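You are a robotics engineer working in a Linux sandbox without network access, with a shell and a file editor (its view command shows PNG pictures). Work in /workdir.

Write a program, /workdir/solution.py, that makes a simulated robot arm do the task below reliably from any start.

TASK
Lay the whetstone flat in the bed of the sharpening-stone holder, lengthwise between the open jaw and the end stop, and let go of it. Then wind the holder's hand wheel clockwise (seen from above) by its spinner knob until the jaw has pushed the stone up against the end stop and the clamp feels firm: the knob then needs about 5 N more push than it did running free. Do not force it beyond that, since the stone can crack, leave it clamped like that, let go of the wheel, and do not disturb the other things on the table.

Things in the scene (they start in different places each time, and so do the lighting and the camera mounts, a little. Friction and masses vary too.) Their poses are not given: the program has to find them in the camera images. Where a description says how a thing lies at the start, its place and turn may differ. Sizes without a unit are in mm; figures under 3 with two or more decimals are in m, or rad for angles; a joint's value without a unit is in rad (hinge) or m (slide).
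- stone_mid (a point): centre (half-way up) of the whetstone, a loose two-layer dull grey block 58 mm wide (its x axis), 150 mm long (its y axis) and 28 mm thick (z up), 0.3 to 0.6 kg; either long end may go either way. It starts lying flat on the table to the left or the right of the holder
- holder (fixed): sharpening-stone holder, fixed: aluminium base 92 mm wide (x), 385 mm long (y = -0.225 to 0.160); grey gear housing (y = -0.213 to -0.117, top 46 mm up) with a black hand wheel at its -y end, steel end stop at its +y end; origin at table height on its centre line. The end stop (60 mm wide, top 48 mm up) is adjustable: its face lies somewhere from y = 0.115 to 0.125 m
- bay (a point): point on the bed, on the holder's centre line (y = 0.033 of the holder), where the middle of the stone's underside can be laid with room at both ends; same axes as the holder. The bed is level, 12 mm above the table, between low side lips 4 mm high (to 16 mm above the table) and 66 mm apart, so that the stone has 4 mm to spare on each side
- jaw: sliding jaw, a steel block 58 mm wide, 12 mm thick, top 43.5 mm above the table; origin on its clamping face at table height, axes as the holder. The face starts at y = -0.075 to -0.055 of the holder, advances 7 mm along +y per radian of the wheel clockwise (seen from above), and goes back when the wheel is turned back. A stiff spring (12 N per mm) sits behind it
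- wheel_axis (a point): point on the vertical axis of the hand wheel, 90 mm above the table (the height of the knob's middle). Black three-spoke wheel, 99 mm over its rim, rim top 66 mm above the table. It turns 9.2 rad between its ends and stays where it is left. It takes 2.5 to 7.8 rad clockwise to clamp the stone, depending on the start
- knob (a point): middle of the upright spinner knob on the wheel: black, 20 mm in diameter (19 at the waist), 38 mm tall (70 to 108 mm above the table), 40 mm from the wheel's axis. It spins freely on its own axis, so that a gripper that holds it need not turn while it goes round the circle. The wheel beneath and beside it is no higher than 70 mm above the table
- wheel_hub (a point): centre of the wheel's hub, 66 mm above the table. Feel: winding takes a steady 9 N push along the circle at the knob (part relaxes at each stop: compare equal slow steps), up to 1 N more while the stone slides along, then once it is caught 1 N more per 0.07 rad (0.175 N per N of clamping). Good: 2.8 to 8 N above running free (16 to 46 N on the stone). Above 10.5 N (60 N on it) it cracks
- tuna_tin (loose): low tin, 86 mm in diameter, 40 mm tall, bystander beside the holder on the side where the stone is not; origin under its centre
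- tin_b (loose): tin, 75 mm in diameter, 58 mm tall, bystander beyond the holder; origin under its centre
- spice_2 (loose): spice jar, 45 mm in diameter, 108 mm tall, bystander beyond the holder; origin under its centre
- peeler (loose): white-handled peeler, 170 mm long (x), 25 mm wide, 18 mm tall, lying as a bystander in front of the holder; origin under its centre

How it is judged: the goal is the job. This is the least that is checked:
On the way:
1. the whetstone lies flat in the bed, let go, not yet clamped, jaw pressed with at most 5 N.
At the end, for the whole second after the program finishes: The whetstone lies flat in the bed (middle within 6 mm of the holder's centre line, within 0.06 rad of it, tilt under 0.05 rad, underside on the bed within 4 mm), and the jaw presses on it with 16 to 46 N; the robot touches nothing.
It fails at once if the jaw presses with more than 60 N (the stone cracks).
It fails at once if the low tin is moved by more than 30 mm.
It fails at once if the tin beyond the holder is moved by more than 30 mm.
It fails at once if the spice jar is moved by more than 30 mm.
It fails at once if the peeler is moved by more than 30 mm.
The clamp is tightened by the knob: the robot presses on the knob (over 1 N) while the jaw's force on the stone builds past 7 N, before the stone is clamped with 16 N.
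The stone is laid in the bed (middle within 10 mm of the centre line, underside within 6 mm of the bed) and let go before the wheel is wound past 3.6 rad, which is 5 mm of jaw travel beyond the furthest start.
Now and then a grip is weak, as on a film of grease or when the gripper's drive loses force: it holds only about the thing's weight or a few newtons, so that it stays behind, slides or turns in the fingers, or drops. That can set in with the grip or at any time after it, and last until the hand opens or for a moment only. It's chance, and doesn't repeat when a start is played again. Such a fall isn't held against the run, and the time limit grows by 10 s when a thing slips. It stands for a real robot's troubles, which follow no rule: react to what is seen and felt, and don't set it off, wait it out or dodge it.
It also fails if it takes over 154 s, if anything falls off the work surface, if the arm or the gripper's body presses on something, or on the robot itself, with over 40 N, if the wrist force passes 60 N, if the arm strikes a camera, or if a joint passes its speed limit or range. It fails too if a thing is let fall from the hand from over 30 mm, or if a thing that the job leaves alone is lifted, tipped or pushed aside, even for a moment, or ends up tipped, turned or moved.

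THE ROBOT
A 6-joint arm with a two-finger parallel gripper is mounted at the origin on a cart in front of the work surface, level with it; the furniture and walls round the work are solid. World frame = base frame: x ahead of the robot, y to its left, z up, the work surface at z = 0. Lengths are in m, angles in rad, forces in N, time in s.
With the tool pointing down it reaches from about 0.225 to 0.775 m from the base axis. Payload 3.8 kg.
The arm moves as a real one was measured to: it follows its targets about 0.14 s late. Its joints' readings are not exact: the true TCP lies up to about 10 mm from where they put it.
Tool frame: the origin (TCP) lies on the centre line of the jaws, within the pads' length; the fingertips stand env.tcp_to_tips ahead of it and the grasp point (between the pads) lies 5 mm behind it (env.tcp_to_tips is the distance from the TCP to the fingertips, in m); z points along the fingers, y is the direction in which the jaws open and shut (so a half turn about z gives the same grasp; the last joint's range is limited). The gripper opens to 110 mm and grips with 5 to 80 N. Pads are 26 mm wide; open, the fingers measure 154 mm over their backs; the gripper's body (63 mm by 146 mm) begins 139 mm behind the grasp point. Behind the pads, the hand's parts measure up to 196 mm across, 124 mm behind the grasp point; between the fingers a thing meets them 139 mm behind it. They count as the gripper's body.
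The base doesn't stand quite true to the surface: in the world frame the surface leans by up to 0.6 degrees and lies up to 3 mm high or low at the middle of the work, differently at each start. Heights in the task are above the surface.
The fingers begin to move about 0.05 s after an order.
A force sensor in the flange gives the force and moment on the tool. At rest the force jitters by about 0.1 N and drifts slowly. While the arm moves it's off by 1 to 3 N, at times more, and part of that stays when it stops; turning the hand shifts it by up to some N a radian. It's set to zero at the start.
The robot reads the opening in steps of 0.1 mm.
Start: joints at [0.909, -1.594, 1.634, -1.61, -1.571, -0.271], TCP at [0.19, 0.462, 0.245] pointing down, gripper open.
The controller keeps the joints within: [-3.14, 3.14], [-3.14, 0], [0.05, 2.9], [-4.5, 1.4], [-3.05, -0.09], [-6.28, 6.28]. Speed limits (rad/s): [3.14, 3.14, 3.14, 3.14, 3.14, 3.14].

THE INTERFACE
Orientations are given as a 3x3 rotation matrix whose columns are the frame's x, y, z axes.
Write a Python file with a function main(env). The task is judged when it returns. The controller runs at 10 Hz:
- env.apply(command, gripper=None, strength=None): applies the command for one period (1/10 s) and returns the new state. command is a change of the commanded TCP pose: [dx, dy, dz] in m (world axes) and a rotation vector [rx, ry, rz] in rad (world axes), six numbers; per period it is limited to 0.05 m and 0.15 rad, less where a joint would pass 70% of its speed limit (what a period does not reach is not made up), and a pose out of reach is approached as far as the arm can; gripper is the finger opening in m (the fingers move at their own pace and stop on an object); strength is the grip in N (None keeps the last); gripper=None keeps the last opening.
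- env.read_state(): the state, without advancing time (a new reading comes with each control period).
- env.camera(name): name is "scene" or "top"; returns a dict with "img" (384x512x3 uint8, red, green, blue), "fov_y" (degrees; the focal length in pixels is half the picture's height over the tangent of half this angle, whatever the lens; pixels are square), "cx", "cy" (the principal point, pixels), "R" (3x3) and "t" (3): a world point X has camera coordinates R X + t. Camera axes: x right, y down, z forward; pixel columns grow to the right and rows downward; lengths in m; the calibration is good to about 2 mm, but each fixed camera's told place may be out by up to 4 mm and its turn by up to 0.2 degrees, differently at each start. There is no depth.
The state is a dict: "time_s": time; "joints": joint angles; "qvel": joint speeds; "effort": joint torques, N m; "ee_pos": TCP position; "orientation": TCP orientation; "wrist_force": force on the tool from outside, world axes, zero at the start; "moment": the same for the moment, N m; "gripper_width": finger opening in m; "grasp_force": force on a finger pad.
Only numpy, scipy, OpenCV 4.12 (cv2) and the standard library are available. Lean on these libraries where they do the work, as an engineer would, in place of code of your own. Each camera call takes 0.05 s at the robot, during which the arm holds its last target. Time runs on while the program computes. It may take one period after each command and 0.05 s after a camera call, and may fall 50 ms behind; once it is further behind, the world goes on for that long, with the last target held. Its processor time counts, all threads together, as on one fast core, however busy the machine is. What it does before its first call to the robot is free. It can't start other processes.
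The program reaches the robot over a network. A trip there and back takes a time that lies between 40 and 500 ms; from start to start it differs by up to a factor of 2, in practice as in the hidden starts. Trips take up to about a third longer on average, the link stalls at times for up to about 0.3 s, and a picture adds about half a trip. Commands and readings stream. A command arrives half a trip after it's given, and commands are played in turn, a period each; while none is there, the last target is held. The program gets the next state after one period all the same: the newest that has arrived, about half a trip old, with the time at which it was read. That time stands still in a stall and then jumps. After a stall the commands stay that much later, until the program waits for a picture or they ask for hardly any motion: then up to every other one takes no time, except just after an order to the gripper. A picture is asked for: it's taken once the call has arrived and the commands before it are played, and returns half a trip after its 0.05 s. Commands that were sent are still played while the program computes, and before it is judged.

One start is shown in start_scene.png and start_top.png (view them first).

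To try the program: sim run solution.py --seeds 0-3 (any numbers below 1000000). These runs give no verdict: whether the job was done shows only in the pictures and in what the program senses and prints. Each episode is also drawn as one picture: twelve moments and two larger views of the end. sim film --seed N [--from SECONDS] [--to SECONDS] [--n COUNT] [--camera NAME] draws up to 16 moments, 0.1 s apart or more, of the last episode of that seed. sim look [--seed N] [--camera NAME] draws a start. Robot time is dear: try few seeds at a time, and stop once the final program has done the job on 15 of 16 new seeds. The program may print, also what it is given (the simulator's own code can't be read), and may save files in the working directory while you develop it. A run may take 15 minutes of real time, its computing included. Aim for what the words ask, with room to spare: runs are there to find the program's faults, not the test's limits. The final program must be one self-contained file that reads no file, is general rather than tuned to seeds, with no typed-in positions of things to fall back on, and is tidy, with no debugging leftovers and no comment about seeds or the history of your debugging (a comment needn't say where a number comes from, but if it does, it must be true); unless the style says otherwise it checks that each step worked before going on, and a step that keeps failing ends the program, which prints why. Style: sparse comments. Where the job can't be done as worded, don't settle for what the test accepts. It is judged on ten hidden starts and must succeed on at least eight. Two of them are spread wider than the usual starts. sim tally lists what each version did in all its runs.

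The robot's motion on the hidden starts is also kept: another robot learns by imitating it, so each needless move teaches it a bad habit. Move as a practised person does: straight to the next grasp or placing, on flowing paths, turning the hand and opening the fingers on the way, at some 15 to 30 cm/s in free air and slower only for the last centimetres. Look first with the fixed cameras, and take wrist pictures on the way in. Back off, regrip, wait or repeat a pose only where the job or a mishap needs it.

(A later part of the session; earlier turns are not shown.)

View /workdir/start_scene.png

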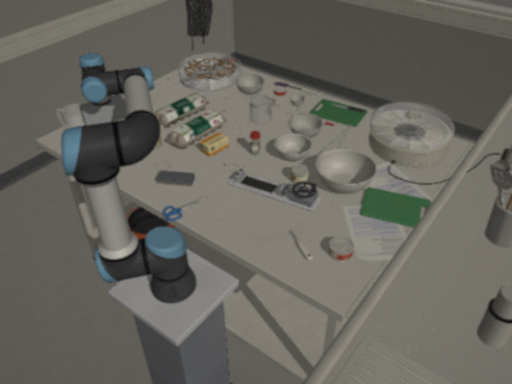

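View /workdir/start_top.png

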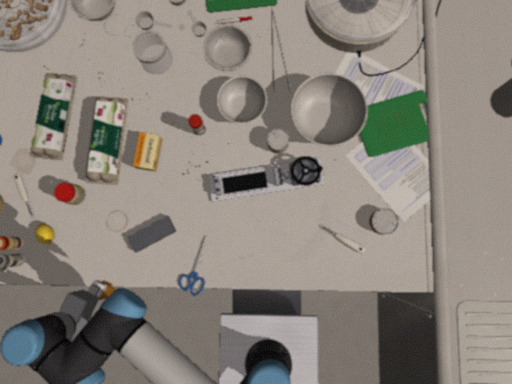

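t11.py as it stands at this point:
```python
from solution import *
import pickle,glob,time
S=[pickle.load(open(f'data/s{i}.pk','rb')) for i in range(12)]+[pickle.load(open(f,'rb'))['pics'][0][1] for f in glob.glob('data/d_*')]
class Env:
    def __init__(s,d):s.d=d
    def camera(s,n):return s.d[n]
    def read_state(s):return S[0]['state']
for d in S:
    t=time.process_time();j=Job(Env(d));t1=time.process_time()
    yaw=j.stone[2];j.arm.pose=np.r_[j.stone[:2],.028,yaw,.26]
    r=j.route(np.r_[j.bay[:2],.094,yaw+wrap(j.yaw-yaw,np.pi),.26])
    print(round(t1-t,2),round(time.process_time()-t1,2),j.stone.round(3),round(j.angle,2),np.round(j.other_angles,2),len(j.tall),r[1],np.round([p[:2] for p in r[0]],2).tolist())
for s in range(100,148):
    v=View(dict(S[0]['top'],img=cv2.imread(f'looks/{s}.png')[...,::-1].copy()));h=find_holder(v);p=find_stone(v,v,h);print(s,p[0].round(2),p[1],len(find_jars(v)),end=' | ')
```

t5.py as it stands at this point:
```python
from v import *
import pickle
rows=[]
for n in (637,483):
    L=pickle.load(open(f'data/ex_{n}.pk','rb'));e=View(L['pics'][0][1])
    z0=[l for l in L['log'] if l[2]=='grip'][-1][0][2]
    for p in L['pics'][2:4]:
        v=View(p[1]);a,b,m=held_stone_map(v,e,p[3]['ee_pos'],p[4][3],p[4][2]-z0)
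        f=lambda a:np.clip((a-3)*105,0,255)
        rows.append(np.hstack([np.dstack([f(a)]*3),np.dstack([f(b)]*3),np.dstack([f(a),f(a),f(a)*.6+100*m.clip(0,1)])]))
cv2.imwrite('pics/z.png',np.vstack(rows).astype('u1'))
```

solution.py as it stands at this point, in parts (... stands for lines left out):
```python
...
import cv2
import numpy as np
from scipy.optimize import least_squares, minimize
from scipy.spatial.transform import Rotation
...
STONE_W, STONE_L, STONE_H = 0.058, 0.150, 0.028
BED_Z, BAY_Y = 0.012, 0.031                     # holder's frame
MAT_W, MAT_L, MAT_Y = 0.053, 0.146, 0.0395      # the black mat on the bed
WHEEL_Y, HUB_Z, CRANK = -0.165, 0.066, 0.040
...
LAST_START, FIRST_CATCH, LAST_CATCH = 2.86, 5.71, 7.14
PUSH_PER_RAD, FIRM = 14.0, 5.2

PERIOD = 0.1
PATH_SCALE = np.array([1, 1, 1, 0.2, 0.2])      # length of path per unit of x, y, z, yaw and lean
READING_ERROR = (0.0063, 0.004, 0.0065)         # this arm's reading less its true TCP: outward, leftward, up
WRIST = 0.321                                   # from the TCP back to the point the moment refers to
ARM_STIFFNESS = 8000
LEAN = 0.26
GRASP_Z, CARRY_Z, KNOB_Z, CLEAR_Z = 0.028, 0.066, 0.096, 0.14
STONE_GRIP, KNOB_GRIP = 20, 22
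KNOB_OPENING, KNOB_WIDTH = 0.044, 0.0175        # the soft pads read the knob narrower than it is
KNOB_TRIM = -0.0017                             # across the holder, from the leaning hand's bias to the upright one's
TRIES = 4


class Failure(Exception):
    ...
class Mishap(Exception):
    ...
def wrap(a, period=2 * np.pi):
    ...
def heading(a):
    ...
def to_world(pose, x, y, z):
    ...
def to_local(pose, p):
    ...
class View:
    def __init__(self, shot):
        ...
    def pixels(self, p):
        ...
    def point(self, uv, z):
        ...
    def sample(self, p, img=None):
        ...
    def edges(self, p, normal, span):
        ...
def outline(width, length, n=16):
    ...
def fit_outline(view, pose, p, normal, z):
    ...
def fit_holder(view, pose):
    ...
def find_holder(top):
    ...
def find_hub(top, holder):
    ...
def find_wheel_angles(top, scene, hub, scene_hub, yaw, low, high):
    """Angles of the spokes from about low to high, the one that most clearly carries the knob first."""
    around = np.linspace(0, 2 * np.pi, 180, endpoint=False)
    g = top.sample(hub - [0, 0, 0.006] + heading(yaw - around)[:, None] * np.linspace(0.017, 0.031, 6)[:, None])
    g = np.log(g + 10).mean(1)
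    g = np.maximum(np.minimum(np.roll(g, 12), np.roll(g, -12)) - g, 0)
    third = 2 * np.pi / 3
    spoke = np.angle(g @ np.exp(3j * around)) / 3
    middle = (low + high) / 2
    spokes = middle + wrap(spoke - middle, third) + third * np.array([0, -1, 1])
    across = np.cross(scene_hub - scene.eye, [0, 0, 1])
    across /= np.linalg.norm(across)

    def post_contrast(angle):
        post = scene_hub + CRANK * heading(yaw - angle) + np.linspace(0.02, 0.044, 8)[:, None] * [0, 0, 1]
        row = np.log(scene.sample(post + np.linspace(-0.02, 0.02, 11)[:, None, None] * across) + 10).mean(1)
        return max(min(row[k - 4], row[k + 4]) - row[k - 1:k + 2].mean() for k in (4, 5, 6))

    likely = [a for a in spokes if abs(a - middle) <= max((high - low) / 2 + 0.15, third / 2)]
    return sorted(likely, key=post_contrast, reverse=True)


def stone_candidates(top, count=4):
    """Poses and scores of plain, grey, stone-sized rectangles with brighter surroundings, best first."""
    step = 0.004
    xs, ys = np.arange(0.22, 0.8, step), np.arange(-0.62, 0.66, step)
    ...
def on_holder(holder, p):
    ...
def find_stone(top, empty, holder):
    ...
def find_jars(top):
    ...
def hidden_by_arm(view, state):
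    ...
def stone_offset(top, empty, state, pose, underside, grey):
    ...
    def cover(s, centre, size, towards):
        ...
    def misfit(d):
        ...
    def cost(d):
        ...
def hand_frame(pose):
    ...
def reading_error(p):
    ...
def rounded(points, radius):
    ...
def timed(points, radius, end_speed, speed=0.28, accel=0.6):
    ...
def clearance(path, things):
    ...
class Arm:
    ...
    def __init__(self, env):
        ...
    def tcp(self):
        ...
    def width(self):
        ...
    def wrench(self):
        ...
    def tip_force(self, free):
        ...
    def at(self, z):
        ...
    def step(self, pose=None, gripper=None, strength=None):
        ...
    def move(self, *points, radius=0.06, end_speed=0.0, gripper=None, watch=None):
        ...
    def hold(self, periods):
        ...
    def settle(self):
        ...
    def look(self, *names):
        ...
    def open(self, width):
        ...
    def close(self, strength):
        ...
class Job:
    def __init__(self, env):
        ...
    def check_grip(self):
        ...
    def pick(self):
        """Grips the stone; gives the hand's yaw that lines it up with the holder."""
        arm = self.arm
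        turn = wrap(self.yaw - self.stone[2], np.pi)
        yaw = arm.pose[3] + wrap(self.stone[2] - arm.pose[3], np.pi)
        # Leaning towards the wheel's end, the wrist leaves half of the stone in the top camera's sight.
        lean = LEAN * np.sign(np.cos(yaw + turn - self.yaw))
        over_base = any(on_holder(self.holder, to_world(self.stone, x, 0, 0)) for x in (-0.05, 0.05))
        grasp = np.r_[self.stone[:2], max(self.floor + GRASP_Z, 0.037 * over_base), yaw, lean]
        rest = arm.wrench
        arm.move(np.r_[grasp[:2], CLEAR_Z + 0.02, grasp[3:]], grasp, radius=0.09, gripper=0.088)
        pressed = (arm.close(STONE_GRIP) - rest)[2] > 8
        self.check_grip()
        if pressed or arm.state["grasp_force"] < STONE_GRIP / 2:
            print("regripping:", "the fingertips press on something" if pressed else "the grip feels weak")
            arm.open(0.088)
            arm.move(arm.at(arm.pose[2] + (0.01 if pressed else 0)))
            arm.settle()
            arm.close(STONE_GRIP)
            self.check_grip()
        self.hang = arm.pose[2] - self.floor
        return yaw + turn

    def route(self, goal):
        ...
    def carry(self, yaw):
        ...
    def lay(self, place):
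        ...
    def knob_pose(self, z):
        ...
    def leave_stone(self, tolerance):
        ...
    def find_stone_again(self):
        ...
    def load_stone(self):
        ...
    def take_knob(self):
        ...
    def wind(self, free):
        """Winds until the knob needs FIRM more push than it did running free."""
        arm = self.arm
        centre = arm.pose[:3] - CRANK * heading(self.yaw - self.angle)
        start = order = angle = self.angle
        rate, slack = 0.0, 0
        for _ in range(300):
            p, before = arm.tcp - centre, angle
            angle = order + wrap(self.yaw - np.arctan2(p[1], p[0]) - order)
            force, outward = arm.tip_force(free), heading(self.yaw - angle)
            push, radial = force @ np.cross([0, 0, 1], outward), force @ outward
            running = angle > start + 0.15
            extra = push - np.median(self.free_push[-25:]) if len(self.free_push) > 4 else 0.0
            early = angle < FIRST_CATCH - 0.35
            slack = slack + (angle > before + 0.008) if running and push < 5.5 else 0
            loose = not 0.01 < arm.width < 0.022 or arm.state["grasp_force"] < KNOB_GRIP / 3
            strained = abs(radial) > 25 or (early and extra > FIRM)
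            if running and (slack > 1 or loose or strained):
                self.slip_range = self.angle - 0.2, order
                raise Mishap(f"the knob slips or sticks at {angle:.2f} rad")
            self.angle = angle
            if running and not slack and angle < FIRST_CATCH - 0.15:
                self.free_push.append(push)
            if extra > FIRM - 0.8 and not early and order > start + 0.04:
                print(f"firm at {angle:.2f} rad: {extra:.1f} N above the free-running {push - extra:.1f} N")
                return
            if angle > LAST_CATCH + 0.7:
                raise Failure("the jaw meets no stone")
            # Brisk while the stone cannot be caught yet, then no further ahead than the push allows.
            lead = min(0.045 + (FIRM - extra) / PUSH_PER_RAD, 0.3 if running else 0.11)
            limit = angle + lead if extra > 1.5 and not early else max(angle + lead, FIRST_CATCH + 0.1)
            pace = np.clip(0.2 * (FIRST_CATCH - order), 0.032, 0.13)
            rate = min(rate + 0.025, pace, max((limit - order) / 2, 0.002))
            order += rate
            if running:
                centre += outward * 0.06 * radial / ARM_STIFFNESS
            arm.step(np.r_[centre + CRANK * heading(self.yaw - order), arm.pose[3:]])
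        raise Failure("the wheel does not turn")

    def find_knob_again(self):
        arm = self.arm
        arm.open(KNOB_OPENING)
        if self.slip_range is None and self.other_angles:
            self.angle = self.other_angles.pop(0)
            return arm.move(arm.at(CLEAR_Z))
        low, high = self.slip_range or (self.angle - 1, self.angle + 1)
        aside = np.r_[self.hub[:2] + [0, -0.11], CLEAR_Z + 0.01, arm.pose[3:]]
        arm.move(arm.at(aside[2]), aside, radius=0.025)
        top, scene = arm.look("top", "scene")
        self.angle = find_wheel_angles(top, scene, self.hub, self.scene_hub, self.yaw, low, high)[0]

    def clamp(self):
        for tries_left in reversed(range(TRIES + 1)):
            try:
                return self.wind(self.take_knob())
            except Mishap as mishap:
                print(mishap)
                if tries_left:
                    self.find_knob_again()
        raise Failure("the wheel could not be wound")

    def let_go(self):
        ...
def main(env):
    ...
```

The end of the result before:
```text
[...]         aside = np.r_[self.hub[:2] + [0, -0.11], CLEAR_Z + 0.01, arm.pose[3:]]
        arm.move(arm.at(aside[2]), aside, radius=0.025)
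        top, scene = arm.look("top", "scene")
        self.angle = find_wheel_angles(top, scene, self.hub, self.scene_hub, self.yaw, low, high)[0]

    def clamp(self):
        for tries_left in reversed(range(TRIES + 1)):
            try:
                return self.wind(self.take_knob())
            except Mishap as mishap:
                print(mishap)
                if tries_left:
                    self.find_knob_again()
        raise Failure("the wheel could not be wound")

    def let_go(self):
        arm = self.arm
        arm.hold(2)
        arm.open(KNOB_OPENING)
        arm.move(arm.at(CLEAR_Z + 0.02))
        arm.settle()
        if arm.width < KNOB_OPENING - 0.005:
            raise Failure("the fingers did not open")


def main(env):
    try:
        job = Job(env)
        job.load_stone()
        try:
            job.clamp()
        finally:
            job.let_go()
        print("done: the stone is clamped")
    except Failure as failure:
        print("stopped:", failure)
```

```bash
cd /workdir; python3 - <<'E'
s=open('solution.py').read()
def rep(a,b):
    global s
    assert s.count(a)==1,a
    s=s.replace(a,b)
rep('''"""Angles of the spokes from about low to high, the one that most clearly carries the knob first."""''','''"""Angles of the three spokes, the likeliest to carry the knob first; that should be from low to high."""''')
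rep('''    likely = [a for a in spokes if abs(a - middle) <= max((high - low) / 2 + 0.15, third / 2)]
    return sorted(likely, key=post_contrast, reverse=True)
''','''    reach = max((high - low) / 2 + 0.15, third / 2)
    return sorted(spokes, key=lambda a: (abs(a - middle) <= reach, post_contrast(a)), reverse=True)
''')
a=s.index("        if self.slip_range is None and");b=s.index("    def clamp(")
s=s[:a]+'''        if self.slip_range is None:
            self.angle, *self.other_angles = *self.other_angles, self.angle
            return arm.move(arm.at(CLEAR_Z))
        aside = np.r_[self.hub[:2] + [0, -0.11], CLEAR_Z + 0.01, arm.pose[3:]]
        arm.move(arm.at(aside[2]), aside, radius=0.025)
        top, scene = arm.look("top", "scene")
        self.angle, *self.other_angles = find_wheel_angles(top, scene, self.hub, self.scene_hub,
                                                           self.yaw, *self.slip_range)
        self.slip_range = None

'''+s[b:]
rep("    def find_knob_again(self):\n",'''    def find_knob_again(self):
        """Looks for the knob after a slip; after a miss, turns to the next spoke."""
''')
rep("early = angle < FIRST_CATCH - 0.35","early = angle < FIRST_CATCH - 0.15")
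rep("if running and not slack and angle < FIRST_CATCH - 0.15:","if running and early and not slack:")
rep("        grasp = np.r_[self.stone[:2], max(self.floor + GRASP_Z, 0.037 * over_base), yaw, lean]","        grasp = np.r_[self.stone[:2], max(self.floor + GRASP_Z, OVER_LIPS_Z * over_base), yaw, lean]")
rep("GRASP_Z, CARRY_Z, KNOB_Z, CLEAR_Z = 0.028, 0.066, 0.096, 0.14\n","GRASP_Z, OVER_LIPS_Z, KNOB_Z, CLEAR_Z = 0.028, 0.037, 0.096, 0.14    # heights of the TCP\nCARRY_Z = 0.066                                 # height of the carried stone's underside\n")
open('solution.py','w').write(s)
E
python3 t11.py | head -18 | cut -c1-60; awk 'length>120' solution.py; sim run solution.py --seeds 5000-5007 | grep -v drawn
```

```text
0.43 0.04 [ 0.535 -0.441  1.571] 1.81 [ 3.91 -0.28] 3 [0.04,
0.55 0.01 [0.405 0.47  2.783] 2.7 [ 0.6  -1.49] 3 [0.04] [[0
0.58 0.04 [ 0.516 -0.391  1.282] 0.29 [2.39 4.48] 3 [0.04, 0
0.6 0.04 [ 0.51  -0.425  3.067] 1.97 [-0.12  4.07] 3 [0.04, 
0.58 0.01 [0.51  0.312 2.642] 0.63 [ 2.73 -1.46] 3 [0.04] [[
0.54 0.03 [ 0.437 -0.279  0.163] 0.05 [2.15 4.24] 3 [0.04, 0
0.52 0.03 [ 0.451 -0.244  0.709] 1.23 [ 3.32 -0.87] 3 [0.04,
0.47 0.0 [0.441 0.345 1.364] 1.43 [ 3.53 -0.66] 3 [0.04] [[0
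0.4 0.02 [ 0.447 -0.339  0.509] 1.26 [-0.84  3.35] 3 [0.04, 
0.36 0.01 [ 0.476 -0.234  2.854] 0.25 [2.35 4.44] 3 [0.04, 0
0.6 0.01 [0.419 0.372 2.344] 1.91 [ 4.01 -0.18] 3 [0.04] [[0
0.44 0.01 [0.501 0.296 2.545] 0.36 [2.45 4.55] 3 [0.04] [[0.
0.48 0.0 [0.441 0.345 1.364] 1.43 [ 3.53 -0.66] 3 [0.04] [[0
0.47 0.0 [0.413 0.348 1.733] 1.06 [-1.03  3.16] 3 [0.04] [[0
0.46 0.01 [ 0.442 -0.315  3.072] 1.3 [ 3.39 -0.8 ] 4 [0.04, 
0.46 0.02 [ 0.451 -0.244  0.709] 1.23 [ 3.32 -0.87] 3 [0.04,
0.46 0.03 [ 0.618 -0.302  2.817] 0.39 [ 2.49 -1.7 ] 3 [0.04,
0.46 0.03 [ 0.471 -0.478  1.737] 1.86 [ 3.95 -0.24] 3 [0.04,
seed 5000: ran (30.33 s, 0.11 s of it while the program computed)
  peaks (forces smoothed over 0.04 s; joint_speed as a share of its limit): {'wrist_N': 18.08, 'joint_speed': 0.22}
  printed:
    the stone hangs 5.2 mm across and 1.8 mm along from the bay
    it bears -1.2 mm above the expected height
    it lies 0.3 mm across and -0.4 mm along from the bay
    firm at 6.77 rad: 4.6 N above the free-running 8.8 N
    done: the stone is clamped
seed 5001: ran (31.77 s, 0.17 s of it while the program computed)
  peaks (forces smoothed over 0.04 s; joint_speed as a share of its limit): {'wrist_N': 26.75, 'joint_speed': 0.33}
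  printed:
    the stone hangs -1.8 mm across and -2.4 mm along from the bay
    it bears 3.4 mm above the expected height
    it lies 1.8 mm across and 0.1 mm along from the bay
    firm at 6.91 rad: 4.5 N above the free-running 9.1 N
    done: the stone is clamped
seed 5002: ran (29.0 s, 0.13 s of it while the program computed)
  peaks (forces smoothed over 0.04 s; joint_speed as a share of its limit): {'wrist_N': 19.34, 'joint_speed': 0.31}
  printed:
    the stone hangs 1.3 mm across and 6.0 mm along from the bay
    it bears 1.2 mm above the expected height
    it lies 0.7 mm across and -0.8 mm along from the bay
    firm at 6.48 rad: 4.5 N above the free-running 9.1 N
    done: the stone is clamped
seed 5003: ran (30.83 s, 0.16 s of it while the program computed)
  peaks (forces smoothed over 0.04 s; joint_speed as a share of its limit): {'wrist_N': 24.1, 'joint_speed': 0.38}
  printed:
    the stone hangs 0.0 mm across and -0.1 mm along from the bay
    it bears -1.7 mm above the expected height
    it lies 0.9 mm across and 0.3 mm along from the bay
    firm at 6.98 rad: 4.6 N above the free-running 8.9 N
    done: the stone is clamped
seed 5004: ran (29.55 s, 0.41 s of it while the program computed)
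  peaks (forces smoothed over 0.04 s; joint_speed as a share of its limit): {'wrist_N': 15.04, 'joint_speed': 0.34}
  printed:
    the stone hangs -4.0 mm across and -0.6 mm along from the bay
    it bears 6.7 mm above the expected height
    it lies -0.6 mm across and -0.3 mm along from the bay
    firm at 6.63 rad: 4.5 N above the free-running 9.1 N
    done: the stone is clamped
seed 5005: ran (31.98 s, 0.22 s of it while the program computed)
  peaks (forces smoothed over 0.04 s; joint_speed as a share of its limit): {'wrist_N': 22.77, 'joint_speed': 0.2}
  printed:
    the stone hangs -2.1 mm across and -1.9 mm along from the bay
    it bears 0.4 mm above the expected height
    it lies 1.5 mm across and 0.1 mm along from the bay
    firm at 6.82 rad: 4.6 N above the free-running 8.9 N
    done: the stone is clamped
seed 5006: ran (30.57 s, 0.08 s of it while the program computed)
  peaks (forces smoothed over 0.04 s; joint_speed as a share of its limit): {'wrist_N': 18.11, 'joint_speed': 0.46}
  printed:
    the stone hangs -4.3 mm across and -0.7 mm along from the bay
    it bears 3.9 mm above the expected height
    it lies 0.2 mm across and 1.2 mm along from the bay
    firm at 7.01 rad: 4.6 N above the free-running 8.8 N
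    done: the stone is clamped
seed 5007: ran (25.57 s, 0.09 s of it while the program computed)
  peaks (forces smoothed over 0.04 s; joint_speed as a share of its limit): {'wrist_N': 21.02, 'joint_speed': 0.23}
  printed:
    the stone hangs -0.8 mm across and 1.1 mm along from the bay
    it bears 0.1 mm above the expected height
    it lies 0.8 mm across and -1.5 mm along from the bay
    firm at 6.10 rad: 4.4 N above the free-running 8.9 N
    done: the stone is clamped
8 run
```

```bash
cd /workdir; sim run solution.py --seeds 5008-5015; sim tally | tail -2; ls pics | grep 50
```

```text
seed 5008: ran (27.3 s, 0.09 s of it while the program computed)
  peaks (forces smoothed over 0.04 s; joint_speed as a share of its limit): {'wrist_N': 15.94, 'joint_speed': 0.41}
  printed:
    the stone hangs -0.8 mm across and 0.2 mm along from the bay
    it bears 5.2 mm above the expected height
    it lies -1.6 mm across and -0.1 mm along from the bay
    firm at 6.59 rad: 4.7 N above the free-running 9.1 N
    done: the stone is clamped
seed 5009: ran (31.38 s, 0.21 s of it while the program computed)
  peaks (forces smoothed over 0.04 s; joint_speed as a share of its limit): {'wrist_N': 19.27, 'joint_speed': 0.32}
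  printed:
    the stone hangs 1.9 mm across and 1.1 mm along from the bay
    it bears -3.3 mm above the expected height
    it lies 0.6 mm across and 0.7 mm along from the bay
    firm at 6.24 rad: 4.7 N above the free-running 8.9 N
    done: the stone is clamped
seed 5010: ran (37.83 s, 0.28 s of it while the program computed)
  peaks (forces smoothed over 0.04 s; joint_speed as a share of its limit): {'wrist_N': 21.39, 'joint_speed': 0.42}
  printed:
    the stone is not in the fingers
    the stone hangs -0.5 mm across and 0.9 mm along from the bay
    it bears -1.9 mm above the expected height
    it lies -0.1 mm across and 2.6 mm along from the bay
    firm at 6.85 rad: 4.6 N above the free-running 8.9 N
    done: the stone is clamped
seed 5011: ran (32.5 s, 0.19 s of it while the program computed)
  peaks (forces smoothed over 0.04 s; joint_speed as a share of its limit): {'wrist_N': 16.54, 'joint_speed': 0.41}
  printed:
    the stone hangs -1.1 mm across and 7.2 mm along from the bay
    it bears 0.7 mm above the expected height
    it lies -0.6 mm across and 1.4 mm along from the bay
    firm at 6.40 rad: 4.9 N above the free-running 8.9 N
    done: the stone is clamped
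seed 5012: ran (29.6 s, 0.19 s of it while the program computed)
  peaks (forces smoothed over 0.04 s; joint_speed as a share of its limit): {'wrist_N': 21.8, 'joint_speed': 0.18}
  printed:
    the stone hangs 0.0 mm across and 1.9 mm along from the bay
    it bears 3.3 mm above the expected height
    it lies 1.0 mm across and 0.7 mm along from the bay
    firm at 6.72 rad: 4.5 N above the free-running 8.9 N
    done: the stone is clamped
seed 5013: ran (24.39 s, 0.23 s of it while the program computed)
  peaks (forces smoothed over 0.04 s; joint_speed as a share of its limit): {'wrist_N': 19.41, 'joint_speed': 0.4}
  printed:
    the stone hangs 6.5 mm across and -0.9 mm along from the bay
    it bears 0.5 mm above the expected height
    it lies -0.9 mm across and 0.4 mm along from the bay
    firm at 6.28 rad: 4.6 N above the free-running 9.1 N
    done: the stone is clamped
seed 5014: ran (34.86 s, 0.22 s of it while the program computed)
  peaks (forces smoothed over 0.04 s; joint_speed as a share of its limit): {'wrist_N': 21.16, 'joint_speed': 0.42}
  printed:
    the stone hangs -2.2 mm across and 9.9 mm along from the bay
    it bears -1.7 mm above the expected height
    it lies 1.9 mm across and 1.3 mm along from the bay
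    firm at 7.31 rad: 4.4 N above the free-running 9.0 N
    done: the stone is clamped
seed 5015: ran (32.37 s, 0.16 s of it while the program computed)
  peaks (forces smoothed over 0.04 s; joint_speed as a share of its limit): {'wrist_N': 24.58, 'joint_speed': 0.33}
  printed:
    the stone hangs 4.0 mm across and -1.6 mm along from the bay
    it bears 2.2 mm above the expected height
    it lies 0.9 mm across and -0.6 mm along from the bay
    firm at 7.16 rad: 4.5 N above the free-running 9.0 N
    done: the stone is clamped
seed 5008 drawn, picture: /workdir/pics/film_56_5008.png
seed 5009 drawn, picture: /workdir/pics/film_56_5009.png
seed 5010 drawn, picture: /workdir/pics/film_56_5010.png
seed 5011 drawn, picture: /workdir/pics/film_56_5011.png
seed 5012 drawn, picture: /workdir/pics/film_56_5012.png
seed 5013 drawn, picture: /workdir/pics/film_56_5013.png
seed 5014 drawn, picture: /workdir/pics/film_56_5014.png
seed 5015 drawn, picture: /workdir/pics/film_56_5015.png
8 run
version 9, ex.py: 8 runs, on seeds 200-207; peak wrist force 42 N, highest fall 0 mm, largest shift of a thing to be left alone 0 mm
version 10, solution.py as it stands: 16 runs, on seeds 5000-5015; peak wrist force 27 N, highest fall 0 mm, largest shift of a thing to be left alone 0 mm
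film_48_5000.png
film_48_5001.png
film_48_5002.png
film_48_5003.png
film_48_5004.png
film_48_5005.png
film_48_5006.png
film_48_5007.png
film_56_5008.png
film_56_5009.png
film_56_5010.png
film_56_5011.png
film_56_5012.png
film_56_5013.png
film_56_5014.png
film_56_5015.png
```

```bash
cd /workdir; python3 - <<'E'
import cv2,glob,numpy as np
fs=sorted(glob.glob('pics/film_*_50??.png'),key=lambda f:f[-8:]);T=[]
for f in fs:
    i=cv2.imread(f);a=i[675+150:675+290,200:440];b=i[675+170:675+310,600+240:600+440]
    T.append(cv2.putText(cv2.resize(np.hstack([a,b]),None,fx=1.5,fy=1.5,interpolation=cv2.INTER_CUBIC),f[-8:-4],(3,16),0,.6,(0,0,255),2))
T+=[0*T[0]]*2
cv2.imwrite('pics/z.png',np.vstack([np.hstack(T[k:k+3]) for k in range(0,18,3)]))
E
sim film --seed 5010 --from 5 --to 16 --n 12; python3 -m pyflakes solution.py 2>&1 | head; grep -n -i "seed\|pickle\|open(" solution.py
```

View /workdir/pics/z.png

```text
picture: /workdir/pics/part_0_5010.png
411:    def open(self, width):
471:            arm.open(0.088)
531:        arm.open(0.074)
629:        arm.open(KNOB_OPENING)
653:        arm.open(KNOB_OPENING)
```

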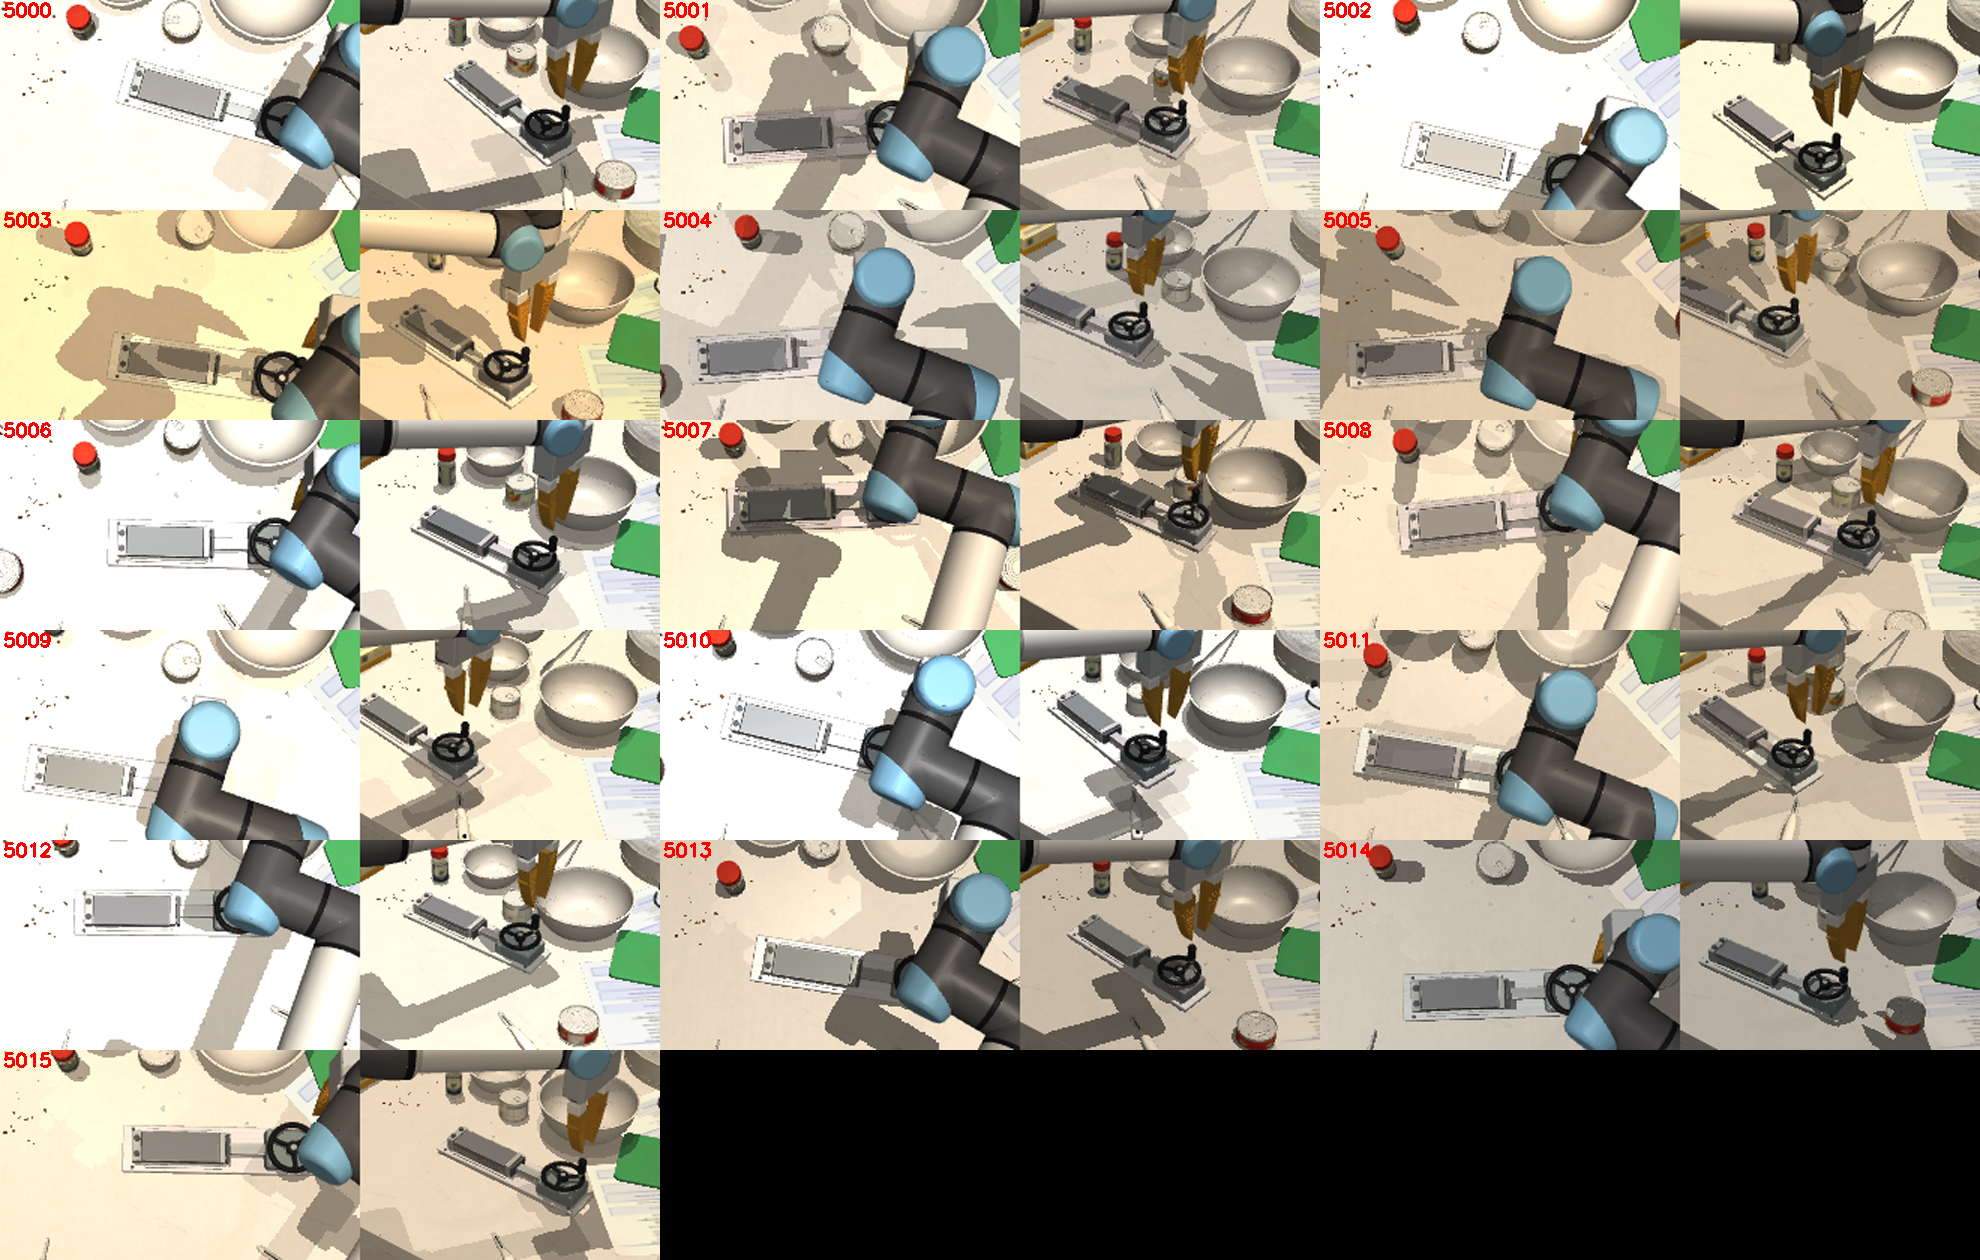

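View /workdir/pics/part_0_5010.png

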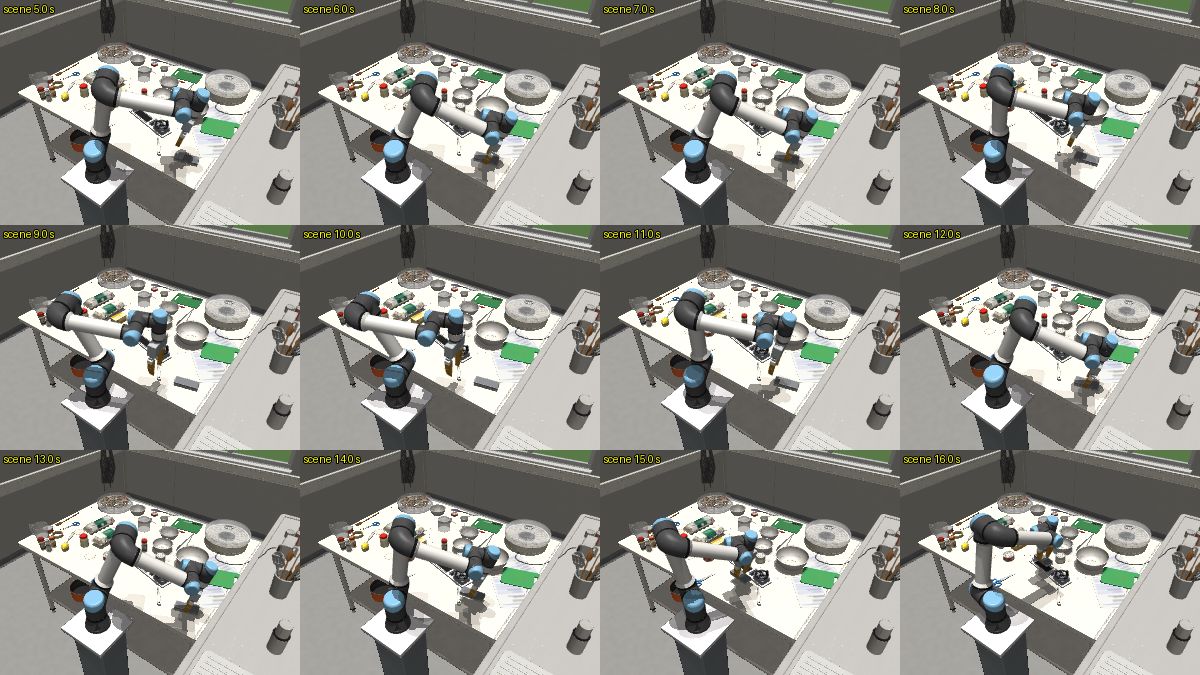

